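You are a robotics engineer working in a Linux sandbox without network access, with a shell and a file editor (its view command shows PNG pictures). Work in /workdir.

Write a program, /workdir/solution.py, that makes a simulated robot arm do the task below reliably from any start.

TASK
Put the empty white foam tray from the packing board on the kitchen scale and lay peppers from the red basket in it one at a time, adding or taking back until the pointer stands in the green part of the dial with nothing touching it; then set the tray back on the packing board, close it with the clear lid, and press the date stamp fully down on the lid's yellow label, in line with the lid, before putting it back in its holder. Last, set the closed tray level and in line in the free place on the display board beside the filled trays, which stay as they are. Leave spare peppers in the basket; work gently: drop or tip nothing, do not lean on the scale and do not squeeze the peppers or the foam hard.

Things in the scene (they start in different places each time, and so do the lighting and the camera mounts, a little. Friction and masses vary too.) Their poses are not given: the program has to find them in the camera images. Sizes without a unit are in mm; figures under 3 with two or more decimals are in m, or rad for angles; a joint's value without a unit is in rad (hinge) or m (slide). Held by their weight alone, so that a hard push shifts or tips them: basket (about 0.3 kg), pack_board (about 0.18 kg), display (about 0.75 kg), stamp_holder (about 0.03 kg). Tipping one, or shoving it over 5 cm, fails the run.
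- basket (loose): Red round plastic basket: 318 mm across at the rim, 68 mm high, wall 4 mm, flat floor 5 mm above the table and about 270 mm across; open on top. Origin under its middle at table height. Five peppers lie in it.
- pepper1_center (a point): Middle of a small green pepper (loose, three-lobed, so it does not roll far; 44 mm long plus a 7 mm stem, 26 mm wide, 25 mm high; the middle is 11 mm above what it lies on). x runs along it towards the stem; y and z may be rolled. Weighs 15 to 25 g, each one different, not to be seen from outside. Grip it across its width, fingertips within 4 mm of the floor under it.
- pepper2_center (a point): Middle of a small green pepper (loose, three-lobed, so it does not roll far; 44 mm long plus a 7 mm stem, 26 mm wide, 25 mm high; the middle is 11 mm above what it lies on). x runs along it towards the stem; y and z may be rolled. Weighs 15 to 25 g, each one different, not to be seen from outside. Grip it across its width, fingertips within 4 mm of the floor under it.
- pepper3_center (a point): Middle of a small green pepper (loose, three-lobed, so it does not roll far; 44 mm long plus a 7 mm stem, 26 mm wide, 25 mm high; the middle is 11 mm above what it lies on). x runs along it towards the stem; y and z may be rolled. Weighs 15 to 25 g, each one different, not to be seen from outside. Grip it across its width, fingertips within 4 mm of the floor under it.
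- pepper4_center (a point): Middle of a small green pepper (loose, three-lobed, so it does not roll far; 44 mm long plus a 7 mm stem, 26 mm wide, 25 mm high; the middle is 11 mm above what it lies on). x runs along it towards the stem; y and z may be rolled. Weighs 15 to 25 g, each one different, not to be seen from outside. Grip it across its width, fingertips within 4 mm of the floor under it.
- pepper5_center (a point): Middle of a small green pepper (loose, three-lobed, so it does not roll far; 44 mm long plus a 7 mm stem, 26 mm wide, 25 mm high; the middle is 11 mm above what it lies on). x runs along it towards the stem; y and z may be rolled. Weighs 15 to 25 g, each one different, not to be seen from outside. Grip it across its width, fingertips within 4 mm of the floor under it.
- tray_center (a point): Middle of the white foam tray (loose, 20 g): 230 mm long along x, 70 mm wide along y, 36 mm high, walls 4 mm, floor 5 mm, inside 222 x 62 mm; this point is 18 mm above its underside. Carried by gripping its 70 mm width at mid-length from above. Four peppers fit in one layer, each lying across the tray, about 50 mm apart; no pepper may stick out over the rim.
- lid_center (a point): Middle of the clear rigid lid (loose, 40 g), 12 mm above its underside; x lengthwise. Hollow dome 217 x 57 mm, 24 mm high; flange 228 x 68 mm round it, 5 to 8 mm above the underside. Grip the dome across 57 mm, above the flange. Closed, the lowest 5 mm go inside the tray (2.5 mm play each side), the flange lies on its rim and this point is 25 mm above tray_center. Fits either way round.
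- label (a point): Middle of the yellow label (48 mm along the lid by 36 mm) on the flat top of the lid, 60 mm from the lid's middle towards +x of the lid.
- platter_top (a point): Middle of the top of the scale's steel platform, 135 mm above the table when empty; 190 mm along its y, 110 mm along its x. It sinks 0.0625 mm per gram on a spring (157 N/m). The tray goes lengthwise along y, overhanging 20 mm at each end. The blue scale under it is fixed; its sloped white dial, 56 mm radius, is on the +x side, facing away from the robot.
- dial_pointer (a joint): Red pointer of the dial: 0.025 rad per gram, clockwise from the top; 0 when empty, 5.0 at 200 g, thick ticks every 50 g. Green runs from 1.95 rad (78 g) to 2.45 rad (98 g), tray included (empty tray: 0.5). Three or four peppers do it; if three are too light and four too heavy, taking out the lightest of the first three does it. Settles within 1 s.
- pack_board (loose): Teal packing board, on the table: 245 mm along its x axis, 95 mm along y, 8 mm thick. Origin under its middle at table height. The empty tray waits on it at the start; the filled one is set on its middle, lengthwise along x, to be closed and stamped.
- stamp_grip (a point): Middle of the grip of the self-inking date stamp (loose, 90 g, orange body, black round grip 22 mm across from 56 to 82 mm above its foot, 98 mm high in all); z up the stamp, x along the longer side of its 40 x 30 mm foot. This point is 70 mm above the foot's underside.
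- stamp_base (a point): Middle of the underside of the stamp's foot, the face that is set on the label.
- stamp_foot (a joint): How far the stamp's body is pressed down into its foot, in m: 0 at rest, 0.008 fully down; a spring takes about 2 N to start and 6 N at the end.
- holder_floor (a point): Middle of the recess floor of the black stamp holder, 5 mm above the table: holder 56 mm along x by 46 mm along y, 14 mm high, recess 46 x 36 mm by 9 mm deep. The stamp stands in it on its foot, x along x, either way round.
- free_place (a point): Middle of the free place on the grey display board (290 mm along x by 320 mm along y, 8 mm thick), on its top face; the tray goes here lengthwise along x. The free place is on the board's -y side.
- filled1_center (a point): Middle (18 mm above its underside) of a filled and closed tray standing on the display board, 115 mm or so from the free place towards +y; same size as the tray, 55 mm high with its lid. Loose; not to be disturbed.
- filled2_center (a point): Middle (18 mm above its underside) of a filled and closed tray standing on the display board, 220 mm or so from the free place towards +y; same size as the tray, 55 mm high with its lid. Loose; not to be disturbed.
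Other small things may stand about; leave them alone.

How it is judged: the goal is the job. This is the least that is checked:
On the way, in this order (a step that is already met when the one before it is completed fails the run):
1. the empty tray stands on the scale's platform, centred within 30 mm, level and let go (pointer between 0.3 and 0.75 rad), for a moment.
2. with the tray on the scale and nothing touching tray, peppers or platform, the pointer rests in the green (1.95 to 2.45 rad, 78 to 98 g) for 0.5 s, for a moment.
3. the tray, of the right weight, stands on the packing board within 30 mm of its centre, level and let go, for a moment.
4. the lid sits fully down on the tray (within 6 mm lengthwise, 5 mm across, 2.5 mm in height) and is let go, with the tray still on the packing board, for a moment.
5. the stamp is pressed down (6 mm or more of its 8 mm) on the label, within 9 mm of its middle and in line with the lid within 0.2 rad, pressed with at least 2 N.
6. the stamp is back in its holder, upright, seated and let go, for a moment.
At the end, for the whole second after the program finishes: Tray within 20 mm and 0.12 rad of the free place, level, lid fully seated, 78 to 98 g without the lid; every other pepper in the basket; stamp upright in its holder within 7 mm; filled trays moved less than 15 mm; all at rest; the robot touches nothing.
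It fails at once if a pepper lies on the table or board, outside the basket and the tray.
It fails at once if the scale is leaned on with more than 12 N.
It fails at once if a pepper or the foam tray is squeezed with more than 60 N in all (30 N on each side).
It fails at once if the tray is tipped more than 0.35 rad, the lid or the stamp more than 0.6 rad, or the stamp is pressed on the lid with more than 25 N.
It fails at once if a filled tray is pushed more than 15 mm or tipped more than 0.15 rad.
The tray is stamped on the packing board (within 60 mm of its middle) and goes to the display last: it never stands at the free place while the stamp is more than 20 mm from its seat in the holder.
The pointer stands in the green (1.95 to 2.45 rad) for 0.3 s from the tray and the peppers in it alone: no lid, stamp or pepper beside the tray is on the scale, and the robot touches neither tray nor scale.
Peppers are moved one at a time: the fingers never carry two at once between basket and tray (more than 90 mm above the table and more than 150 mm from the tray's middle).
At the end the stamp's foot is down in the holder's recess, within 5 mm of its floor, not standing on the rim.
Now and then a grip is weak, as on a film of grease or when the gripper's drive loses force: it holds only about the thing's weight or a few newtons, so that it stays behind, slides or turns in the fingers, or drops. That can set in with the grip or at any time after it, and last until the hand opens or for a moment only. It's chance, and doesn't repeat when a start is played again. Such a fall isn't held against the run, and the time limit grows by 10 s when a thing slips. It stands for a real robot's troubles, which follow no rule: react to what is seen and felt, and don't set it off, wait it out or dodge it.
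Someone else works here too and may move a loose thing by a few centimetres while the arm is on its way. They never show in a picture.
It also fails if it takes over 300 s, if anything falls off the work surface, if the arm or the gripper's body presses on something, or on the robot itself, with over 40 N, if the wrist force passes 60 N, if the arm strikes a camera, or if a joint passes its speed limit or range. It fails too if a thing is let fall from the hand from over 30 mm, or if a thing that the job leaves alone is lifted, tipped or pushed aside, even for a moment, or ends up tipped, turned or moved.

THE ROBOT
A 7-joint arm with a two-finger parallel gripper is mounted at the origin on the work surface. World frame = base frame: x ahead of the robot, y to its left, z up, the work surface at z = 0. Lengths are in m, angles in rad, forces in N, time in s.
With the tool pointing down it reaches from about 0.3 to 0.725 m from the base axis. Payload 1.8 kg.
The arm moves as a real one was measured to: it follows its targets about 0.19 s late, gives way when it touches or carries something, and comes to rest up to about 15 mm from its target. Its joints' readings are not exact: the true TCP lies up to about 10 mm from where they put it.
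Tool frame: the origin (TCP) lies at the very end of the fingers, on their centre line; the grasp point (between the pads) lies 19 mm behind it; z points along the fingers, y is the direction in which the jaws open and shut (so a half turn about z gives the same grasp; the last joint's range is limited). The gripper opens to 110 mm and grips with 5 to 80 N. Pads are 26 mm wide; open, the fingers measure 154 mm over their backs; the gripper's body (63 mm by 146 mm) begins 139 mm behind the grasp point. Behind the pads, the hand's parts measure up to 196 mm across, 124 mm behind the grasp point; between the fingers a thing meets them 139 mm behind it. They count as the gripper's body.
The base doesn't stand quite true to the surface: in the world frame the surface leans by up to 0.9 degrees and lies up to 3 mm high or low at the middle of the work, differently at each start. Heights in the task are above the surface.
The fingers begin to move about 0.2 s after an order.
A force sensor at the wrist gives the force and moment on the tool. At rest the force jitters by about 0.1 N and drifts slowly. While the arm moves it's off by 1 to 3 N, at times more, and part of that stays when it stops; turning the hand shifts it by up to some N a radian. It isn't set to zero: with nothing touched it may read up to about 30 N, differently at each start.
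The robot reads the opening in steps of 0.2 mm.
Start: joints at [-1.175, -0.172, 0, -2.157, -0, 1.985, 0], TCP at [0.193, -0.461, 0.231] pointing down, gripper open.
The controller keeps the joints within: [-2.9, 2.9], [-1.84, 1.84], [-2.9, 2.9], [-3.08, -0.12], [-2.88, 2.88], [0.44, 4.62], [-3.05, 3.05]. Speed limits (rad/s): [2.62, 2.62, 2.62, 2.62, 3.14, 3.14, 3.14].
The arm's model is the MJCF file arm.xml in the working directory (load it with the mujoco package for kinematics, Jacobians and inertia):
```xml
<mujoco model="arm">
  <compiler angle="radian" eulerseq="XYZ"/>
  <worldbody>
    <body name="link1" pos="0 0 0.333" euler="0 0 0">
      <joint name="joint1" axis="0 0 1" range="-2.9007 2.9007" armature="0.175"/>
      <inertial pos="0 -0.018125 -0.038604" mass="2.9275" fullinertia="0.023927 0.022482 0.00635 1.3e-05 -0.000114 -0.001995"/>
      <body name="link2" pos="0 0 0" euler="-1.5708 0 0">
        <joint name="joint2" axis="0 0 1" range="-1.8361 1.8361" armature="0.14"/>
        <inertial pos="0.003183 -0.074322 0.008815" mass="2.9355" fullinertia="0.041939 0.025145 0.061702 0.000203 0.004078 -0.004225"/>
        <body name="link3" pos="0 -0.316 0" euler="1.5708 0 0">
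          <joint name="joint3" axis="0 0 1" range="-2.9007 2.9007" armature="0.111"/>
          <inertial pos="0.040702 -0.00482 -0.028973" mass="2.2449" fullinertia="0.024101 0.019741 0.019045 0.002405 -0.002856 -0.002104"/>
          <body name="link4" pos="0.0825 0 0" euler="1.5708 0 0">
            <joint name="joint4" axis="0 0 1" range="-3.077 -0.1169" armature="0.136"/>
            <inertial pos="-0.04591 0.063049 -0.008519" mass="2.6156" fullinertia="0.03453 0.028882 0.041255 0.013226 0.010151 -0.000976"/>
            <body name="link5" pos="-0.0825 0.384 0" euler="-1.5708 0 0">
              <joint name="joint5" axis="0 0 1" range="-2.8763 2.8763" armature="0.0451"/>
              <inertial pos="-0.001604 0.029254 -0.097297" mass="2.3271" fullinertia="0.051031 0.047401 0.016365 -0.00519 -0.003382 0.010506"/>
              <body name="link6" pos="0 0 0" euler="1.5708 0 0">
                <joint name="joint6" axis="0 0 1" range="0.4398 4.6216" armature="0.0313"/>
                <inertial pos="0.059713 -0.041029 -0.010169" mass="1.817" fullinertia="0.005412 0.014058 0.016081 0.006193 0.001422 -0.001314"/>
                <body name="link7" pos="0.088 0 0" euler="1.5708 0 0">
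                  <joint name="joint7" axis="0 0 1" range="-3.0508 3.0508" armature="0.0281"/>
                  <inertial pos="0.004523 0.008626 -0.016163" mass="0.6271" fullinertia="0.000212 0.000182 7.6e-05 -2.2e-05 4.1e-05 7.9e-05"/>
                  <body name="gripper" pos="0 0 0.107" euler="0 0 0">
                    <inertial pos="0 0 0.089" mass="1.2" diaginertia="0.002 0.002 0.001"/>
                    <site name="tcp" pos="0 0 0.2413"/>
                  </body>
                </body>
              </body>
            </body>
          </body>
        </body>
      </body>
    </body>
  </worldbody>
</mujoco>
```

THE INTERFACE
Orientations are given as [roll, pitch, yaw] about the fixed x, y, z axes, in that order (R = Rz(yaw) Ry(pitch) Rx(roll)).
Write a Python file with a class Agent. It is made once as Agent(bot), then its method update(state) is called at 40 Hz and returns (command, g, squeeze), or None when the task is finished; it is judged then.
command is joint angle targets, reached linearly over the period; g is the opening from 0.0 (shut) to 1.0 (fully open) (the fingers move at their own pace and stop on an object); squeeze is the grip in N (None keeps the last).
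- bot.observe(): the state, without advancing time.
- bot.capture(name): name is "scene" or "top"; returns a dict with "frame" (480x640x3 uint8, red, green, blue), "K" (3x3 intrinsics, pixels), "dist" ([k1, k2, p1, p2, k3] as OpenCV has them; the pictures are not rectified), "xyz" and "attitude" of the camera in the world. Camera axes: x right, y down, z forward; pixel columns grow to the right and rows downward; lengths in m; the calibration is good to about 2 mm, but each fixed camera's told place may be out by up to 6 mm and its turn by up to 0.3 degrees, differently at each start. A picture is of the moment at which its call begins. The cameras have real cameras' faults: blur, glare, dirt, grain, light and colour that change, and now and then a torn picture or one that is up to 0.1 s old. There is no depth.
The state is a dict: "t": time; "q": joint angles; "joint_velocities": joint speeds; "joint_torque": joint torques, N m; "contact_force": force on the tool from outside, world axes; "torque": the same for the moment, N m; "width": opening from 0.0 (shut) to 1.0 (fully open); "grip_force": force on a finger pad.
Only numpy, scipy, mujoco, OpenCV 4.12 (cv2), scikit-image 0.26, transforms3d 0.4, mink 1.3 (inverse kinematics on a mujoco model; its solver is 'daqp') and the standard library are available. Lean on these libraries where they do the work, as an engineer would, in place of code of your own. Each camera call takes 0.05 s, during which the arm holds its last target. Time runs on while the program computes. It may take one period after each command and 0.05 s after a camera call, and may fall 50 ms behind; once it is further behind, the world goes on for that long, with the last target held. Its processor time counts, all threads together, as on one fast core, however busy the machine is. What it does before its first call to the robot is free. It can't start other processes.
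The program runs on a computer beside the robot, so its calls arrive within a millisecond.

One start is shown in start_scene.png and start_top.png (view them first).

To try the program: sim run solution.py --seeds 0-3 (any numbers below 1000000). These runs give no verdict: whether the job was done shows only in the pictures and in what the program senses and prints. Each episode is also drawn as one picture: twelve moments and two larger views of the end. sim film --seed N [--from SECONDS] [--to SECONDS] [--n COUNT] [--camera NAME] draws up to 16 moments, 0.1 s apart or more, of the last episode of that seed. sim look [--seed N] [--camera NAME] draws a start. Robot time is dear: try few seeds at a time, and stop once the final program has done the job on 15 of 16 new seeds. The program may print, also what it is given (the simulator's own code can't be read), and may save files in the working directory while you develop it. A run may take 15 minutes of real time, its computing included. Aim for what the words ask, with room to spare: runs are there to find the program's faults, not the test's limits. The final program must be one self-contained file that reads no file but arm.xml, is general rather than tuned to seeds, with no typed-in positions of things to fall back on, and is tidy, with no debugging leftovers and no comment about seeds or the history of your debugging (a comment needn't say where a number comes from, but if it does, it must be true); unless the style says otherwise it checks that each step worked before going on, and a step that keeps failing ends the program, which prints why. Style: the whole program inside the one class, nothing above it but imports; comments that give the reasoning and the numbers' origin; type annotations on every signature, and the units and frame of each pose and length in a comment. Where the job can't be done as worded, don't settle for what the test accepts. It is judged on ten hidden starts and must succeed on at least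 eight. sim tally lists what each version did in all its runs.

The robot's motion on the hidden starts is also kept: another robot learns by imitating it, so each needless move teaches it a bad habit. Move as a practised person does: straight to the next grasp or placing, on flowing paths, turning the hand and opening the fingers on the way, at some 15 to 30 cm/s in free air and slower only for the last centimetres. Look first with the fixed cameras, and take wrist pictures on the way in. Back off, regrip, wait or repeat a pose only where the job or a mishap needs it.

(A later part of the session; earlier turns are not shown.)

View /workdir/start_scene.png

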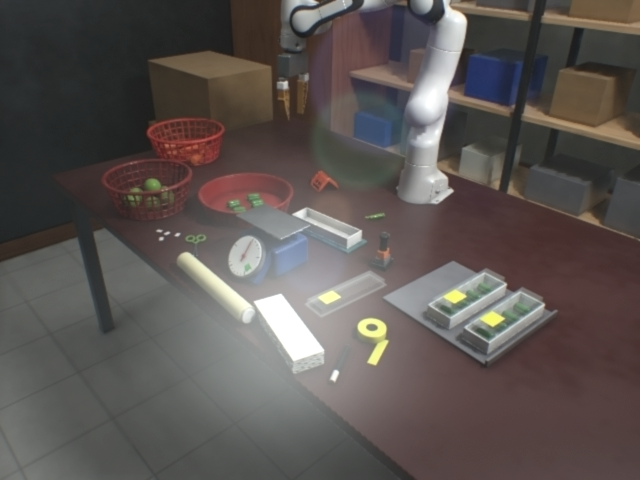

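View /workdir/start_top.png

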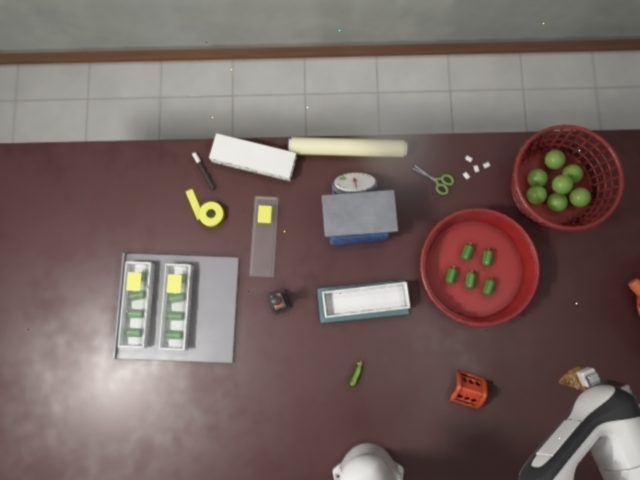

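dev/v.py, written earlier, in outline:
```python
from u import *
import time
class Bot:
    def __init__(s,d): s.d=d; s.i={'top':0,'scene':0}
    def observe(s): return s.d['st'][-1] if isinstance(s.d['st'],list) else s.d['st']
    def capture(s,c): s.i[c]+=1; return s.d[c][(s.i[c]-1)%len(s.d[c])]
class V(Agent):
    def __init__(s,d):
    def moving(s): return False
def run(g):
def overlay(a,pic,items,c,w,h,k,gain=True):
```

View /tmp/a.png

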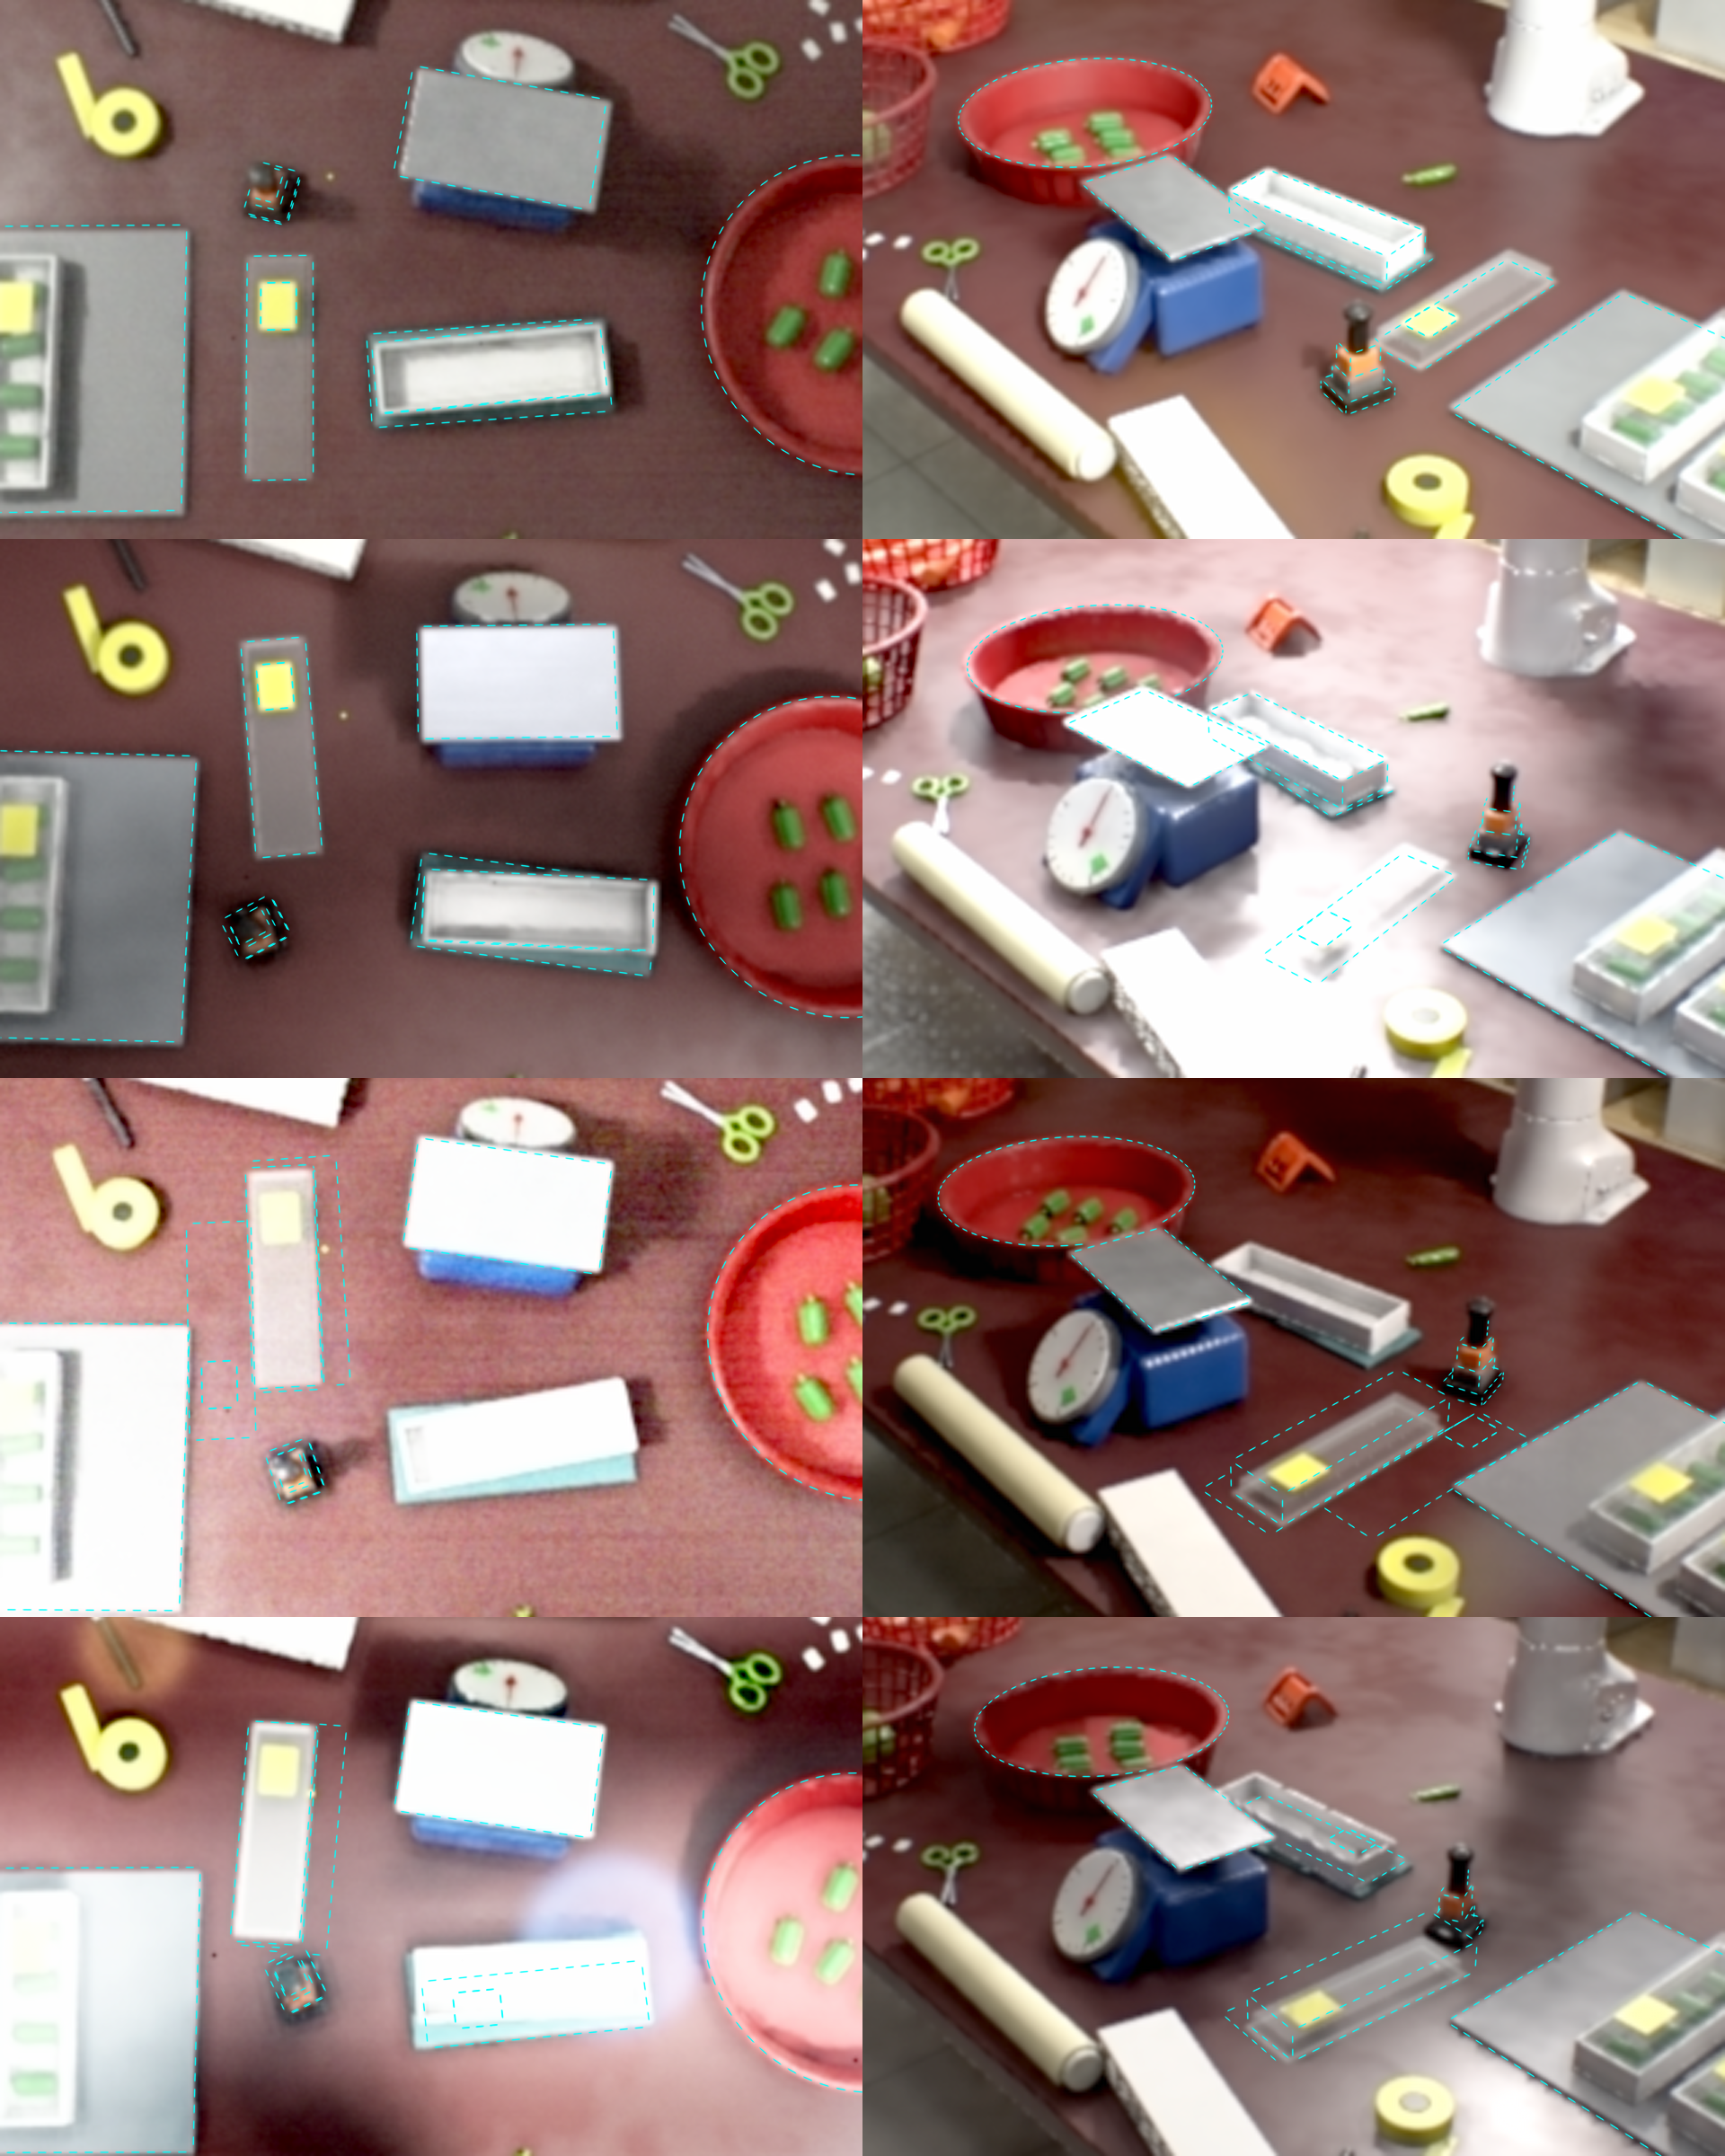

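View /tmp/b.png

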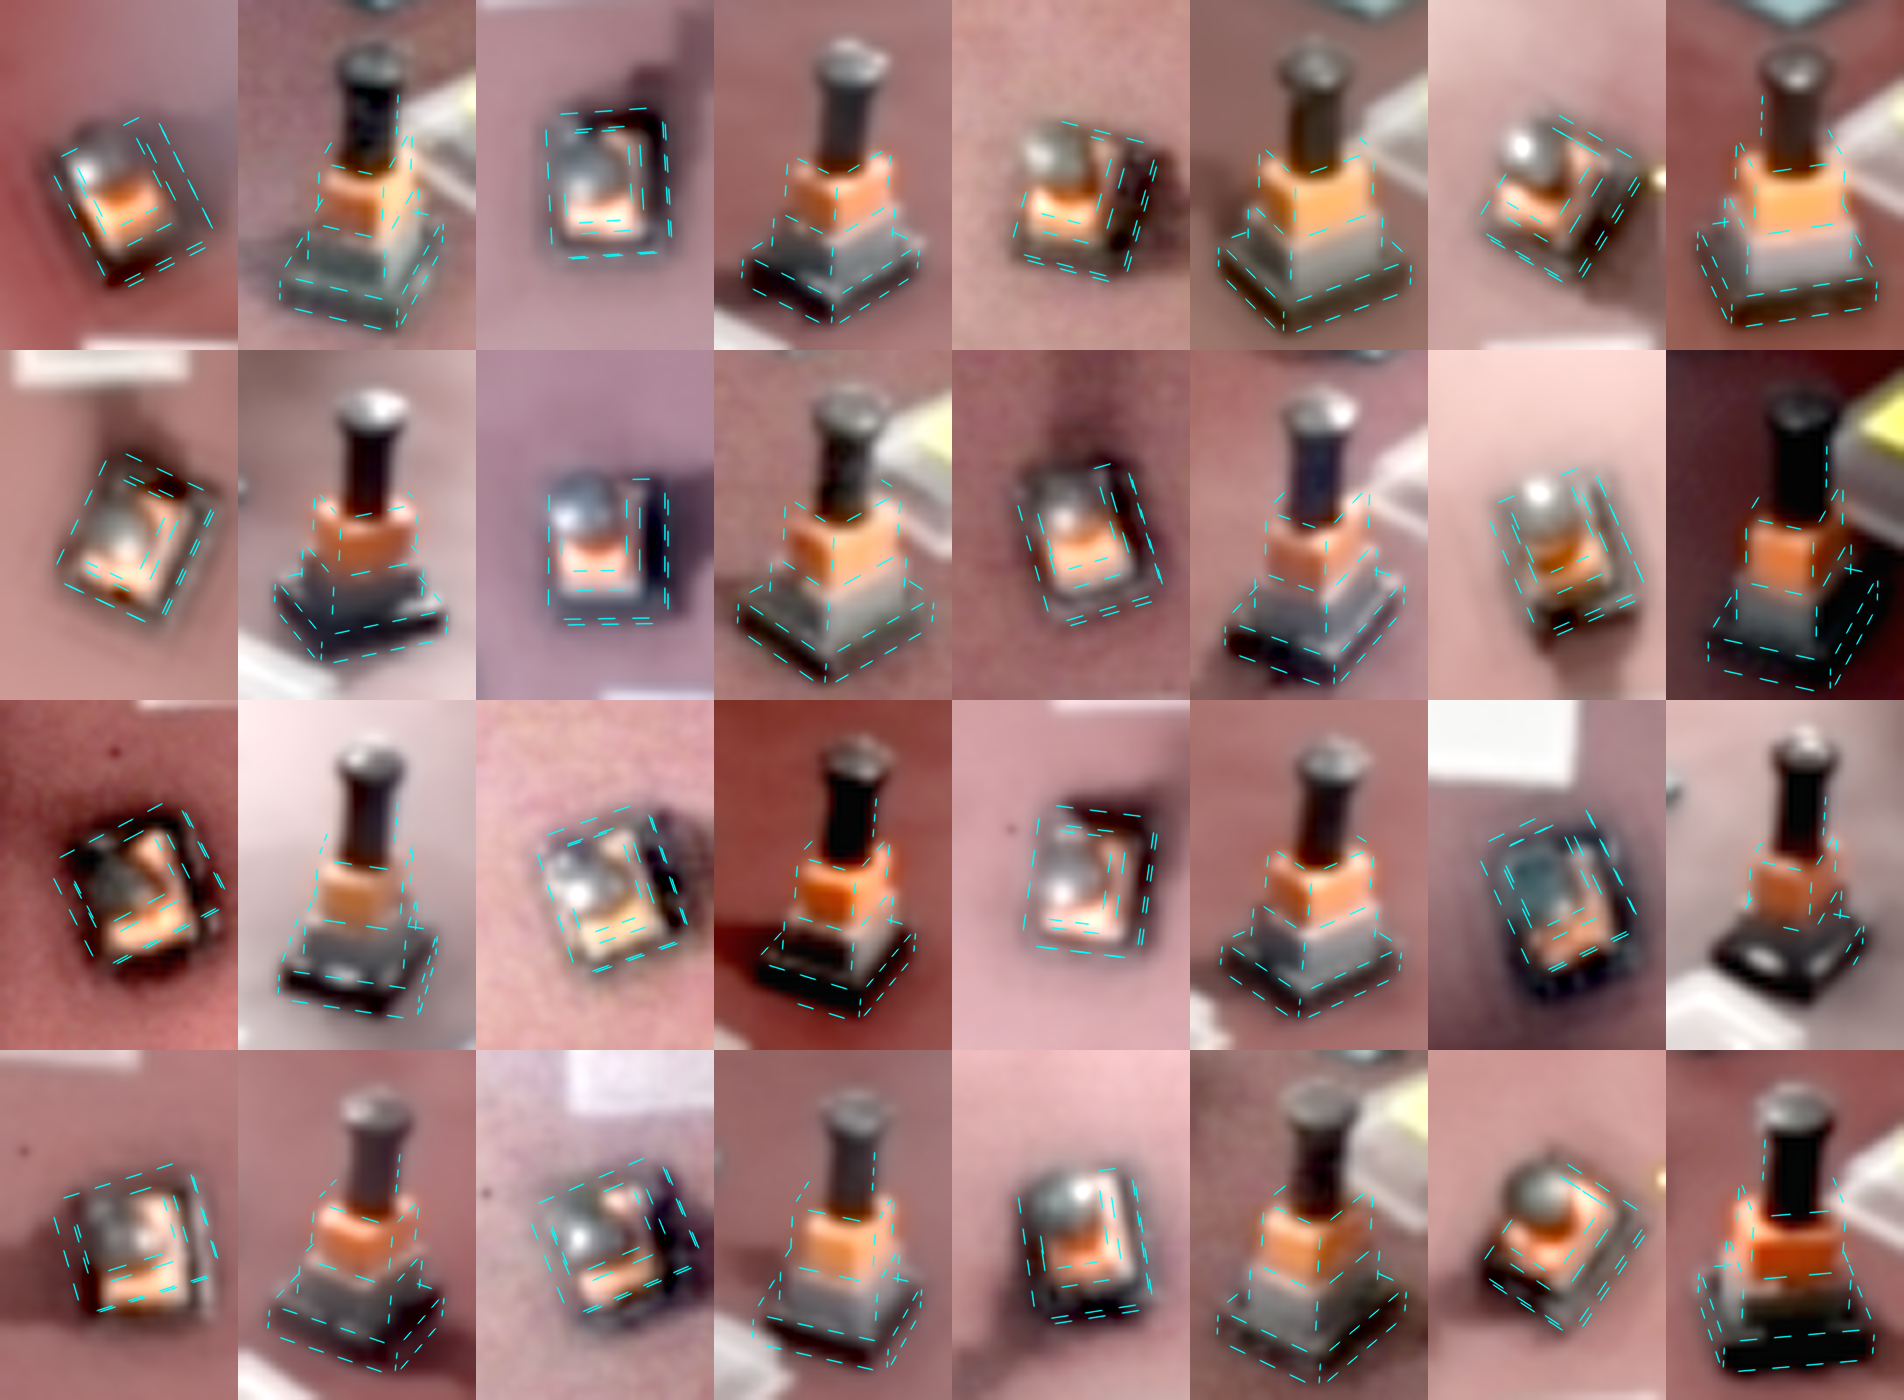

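```bash
cd /workdir/dev; export OMP_NUM_THREADS=1; cat > st.py <<'E'
from v import *
from scipy.optimize import minimize
import os
A=[]
for s in range(16):
    a=V(load(s)); top,sc,_=survey(a); p=a.poses['stand'].copy(); p[3]=a.nearest(p[3],0,np.pi/2); A.append((a,top,sc,p))
def faces(D):
    out=[]
    for L,W,z0,z1 in((.056,.046,0,.014),(.04,.03,.014,D[0]),(D[1],D[2],D[0],D[3])):
        c=np.array([(L,W),(-L,W),(-L,-W),(L,-W)])/2
        for i in range(4): out.append(np.array([[*c[i-1],z0],[*c[i],z0],[*c[i],z1],[*c[i-1],z1]]))
        out.append(np.c_[c,[z1]*4])
    ring=lambda r,z:V.circle(r,z,12)[:,0]
    out.append(np.vstack([ring(.011,D[3]),ring(.011,.09)]))
    out.append(np.vstack([ring(D[4]*.7,.103-D[5]*.3),ring(D[4],.103-D[5]),ring(D[4]*.7,.103-D[5]*1.7)]))
    return out
def cost(a,pics,p,p0,F):
    tot=0
    for pic in pics:
        u=a.project(pic.camera,p0[:3]+[0,0,.045]).astype(int); w,h=(16,16) if pic.camera=='top' else (16,26); o=u-[w,h]
        lab=np.zeros((h*8,w*8),np.uint8); k=0
        for f in F:
            uv=(a.project(pic.camera,f@a.turn([0,0,p[3]]).T+p[:3])-o+.5)*4-.5
            if len(f)==4 and cv2.contourArea(uv.astype(np.float32),True)>0: continue
            k+=1; cv2.fillConvexPoly(lab,cv2.convexHull((uv*16).astype(np.int32)),k,8,4)
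        M=np.stack([cv2.GaussianBlur(cv2.resize((lab==i).astype(np.float32),(2*w,2*h),interpolation=cv2.INTER_AREA),(0,0),.9).ravel() for i in range(k+1)],1)
        Y=pic.pixels[o[1]:o[1]+2*h,o[0]:o[0]+2*w].reshape(-1,3)
        c0=M.T@Y/(M.sum(0)[:,None]+1e-6)
        c=np.linalg.solve(M.T@M+np.eye(k+1),M.T@Y+c0); r=((Y-M@c)**2).sum(1); tot+=np.log(np.sqrt(r+pic.grain**2).mean())
    return tot
def opt(a,pics,p,p0,F):
    r=minimize(lambda x:cost(a,pics,p+[x[0]*.002,x[1]*.002,0,x[2]*.1],p0,F),np.zeros(3),method='Nelder-Mead',options=dict(initial_simplex=np.vstack([np.zeros(3),np.eye(3)]),maxfev=50)); x=r.x
    return p+[x[0]*.002,x[1]*.002,0,x[2]*.1],r.fun
D=np.array([.032,.034,.025,.057,.014,.009]); P=[x[3] for x in A]
for it in range(2):
    F=faces(D); P=[opt(a,(t,s),p,p0,F)[0] for (a,t,s,p0),p in zip(A,P)]
    def f(d):
        F=faces(d); return sum(cost(a,(t,s),p,p0,F) for (a,t,s,p0),p in zip(A,P))
    D=minimize(f,D,method='Nelder-Mead',options=dict(initial_simplex=np.vstack([D,D+.002*np.eye(6)]),maxfev=120)).x; print(D*1e3)
F=faces(D)
for (a,t,s,p0),p in zip(A,P):
    r=[opt(a,(t,s),p+[0,0,0,k],p0,F) for k in(0,np.pi/2)]; print(r[0][0],(r[0][0]-p0)*1e3,round(r[1][1]-r[0][1],3))
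pickle.dump(P,open('stampP.pkl','wb'))
# dial: triangulate the hub in the scale's frame
I=[]
for a,t,s,_ in A:
    p=a.poses['scale']
    I.append(overlay(a,s,[],a.compose(p,[.11,0,.06,0])[:3],56,56,6))
save('/tmp/a.png',tile(I,6))
E
python st.py
```

View /tmp/a.png

```text
[31.586 35.831 24.746 54.897 14.052  0.611]
[31.587 35.835 24.752 54.904 14.05   0.844]
[ 0.624  0.262 -0.     0.384] [  1.599   3.181   0.    -87.554] 0.251
[ 0.432  0.238 -0.     0.048] [1.993 1.138 0.    1.125] 0.226
[ 0.633  0.27  -0.    -0.239] [ 1.062 -0.194  0.    -4.15 ] 0.298
[ 0.616  0.27  -0.    -0.48 ] [-1.034 -0.864  0.    26.371] 0.105
[ 0.436  0.244  0.    -0.359] [ 0.682 -0.532  0.    58.439] 0.209
[ 0.619  0.278 -0.     0.005] [2.222 0.186 0.    1.604] 0.183
[ 0.637  0.253 -0.     0.321] [ 5.012  2.511  0.    19.376] 0.232
[ 0.619  0.278 -0.     0.259] [  -3.571    0.262    0.    -184.509] 0.212
[ 0.425  0.277 -0.     0.342] [  -3.555   -1.952    0.    -165.769] 0.304
[0.43  0.243 0.    0.291] [ -1.491  -1.517   0.    -17.154] 0.243
[ 0.43   0.263 -0.     0.03 ] [  1.682  -0.386   0.    126.706] 0.306
[0.452 0.24  0.    0.231] [  -8.454   -3.817    0.    -210.703] 0.113
[ 0.442  0.254 -0.     0.103] [  -5.29    -1.4      0.    -203.374] 0.255
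[ 0.458  0.264 -0.     0.194] [  -5.      -1.838    0.    -199.425] 0.196
[0.626 0.278 0.    0.133] [ -1.201   0.143   0.    -45.412] 0.108
[ 0.61   0.273 -0.    -0.548] [ 3.132  3.594  0.    18.915] 0.342
```

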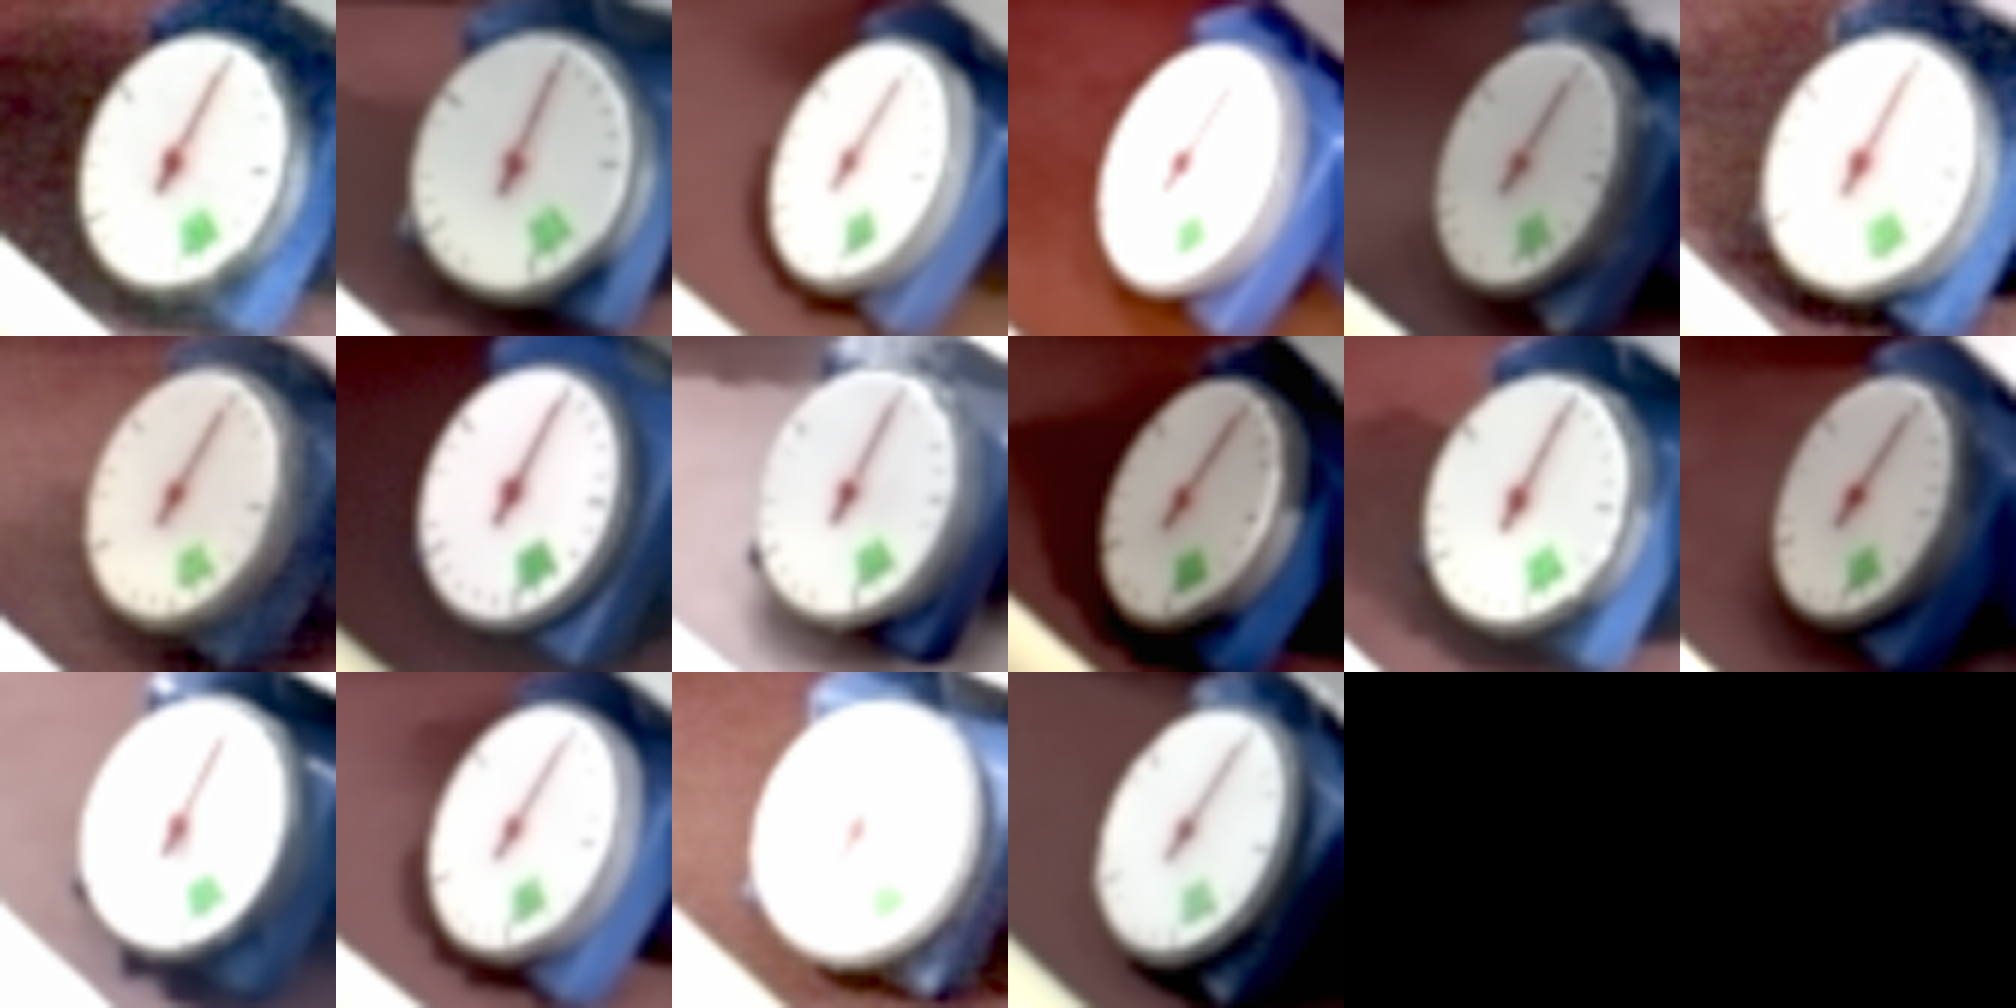

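```bash
cd /workdir/dev; export OMP_NUM_THREADS=1; cat > dl.py <<'E'
from v import *
from scipy.optimize import least_squares
R=[]
for s in range(16):
    a=V(load(s)); top,sc,_=survey(a); p=a.poses['scale']; Rz=a.turn([0,0,p[3]]); W=[]
    if s in(9,11,14): continue
    for pic in(top,sc):
        u=a.project(pic.camera,p[:3]+Rz@[.11,0,.06]); g=np.mgrid[-25:26,-25:26].reshape(2,-1).T+np.rint(u).astype(int)
        A=np.array([a.project(pic.camera,p[:3]+Rz@(np.array([.11,0,.06])+d))-u for d in([0,.001,0],[-.0005,0,.00087])])
        uv=(g-u)@np.linalg.inv(A); k=(np.abs(uv[:,0])<17)&(uv[:,1]>-25)&(uv[:,1]<38); g=g[k]; W.append((pic,g,pic.pixels[g[:,1],g[:,0],1]))
    def res(x):
        o=[]
        for pic,g,y in W:
            h,t,b=a.project(pic.camera,p[:3]+(x[:3]+np.outer([0,.048,-.008],[-np.sin(x[3]),0,np.cos(x[3])]))@Rz.T); d=t-h
            k=np.clip((g-h)@d/(d@d),-.2,1); X=np.c_[np.ones(len(g)),g-h,np.exp(-((g-h-k[:,None]*d)**2).sum(1)/1.8),np.exp(-((g-h)**2).sum(1)/3.5),np.exp(-((g-b)**2).sum(1)/2.5)]
            o.append((y-X@np.linalg.lstsq(X,y)[0])/np.ptp(y))
        return np.concatenate(o)
    r=min((least_squares(res,[x,0,.06,.5],x_scale=[.001,.001,.001,.05]) for x in(.104,.11)),key=lambda r:r.cost); print(s,r.x*1e3,round(r.fun.std(),3)); R.append(r.x)
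print(np.median(R,0)*1e3)
log,pics=pickle.load(open('../data/mv_14822.pkl','rb')); a=V(load(2)); survey(a); I=[]
for i in(1,3,5,8):
    a.bot=Bot(pics[i]); t,s=a.capture('top',3),a.capture('scene',3); p=a.tool_pose(t.q)[:3]
    I+=[overlay(a,t,[('hand',0)],p+[0,0,.4],78,160,6),overlay(a,s,[('hand',0)],p+[0,0,.22],78,160,6)]
save('/tmp/a.png',tile(I,4))
E
python dl.py
```

View /tmp/a.png

```text
0 [109.026  -1.504  65.303 708.98 ] 0.065
1 [107.895  -0.196  63.723 684.18 ] 0.069
2 [106.626  -5.52   63.435 705.603] 0.056
3 [107.774  -1.317  65.895 703.141] 0.04
4 [107.438  -1.935  63.763 707.263] 0.067
5 [107.07   -0.4    64.774 720.393] 0.06
6 [106.537  -1.997  64.83  714.101] 0.071
7 [106.811  -0.368  65.403 722.778] 0.069
8 [107.179  -2.914  64.591 717.306] 0.064
10 [110.706   0.122  65.447 713.547] 0.074
12 [103.501  -6.895  61.738 704.19 ] 0.062
13 [106.596  -2.73   63.662 720.578] 0.058
15 [106.667  -2.246  64.738 716.472] 0.053
[107.07   -1.935  64.738 713.547]
```

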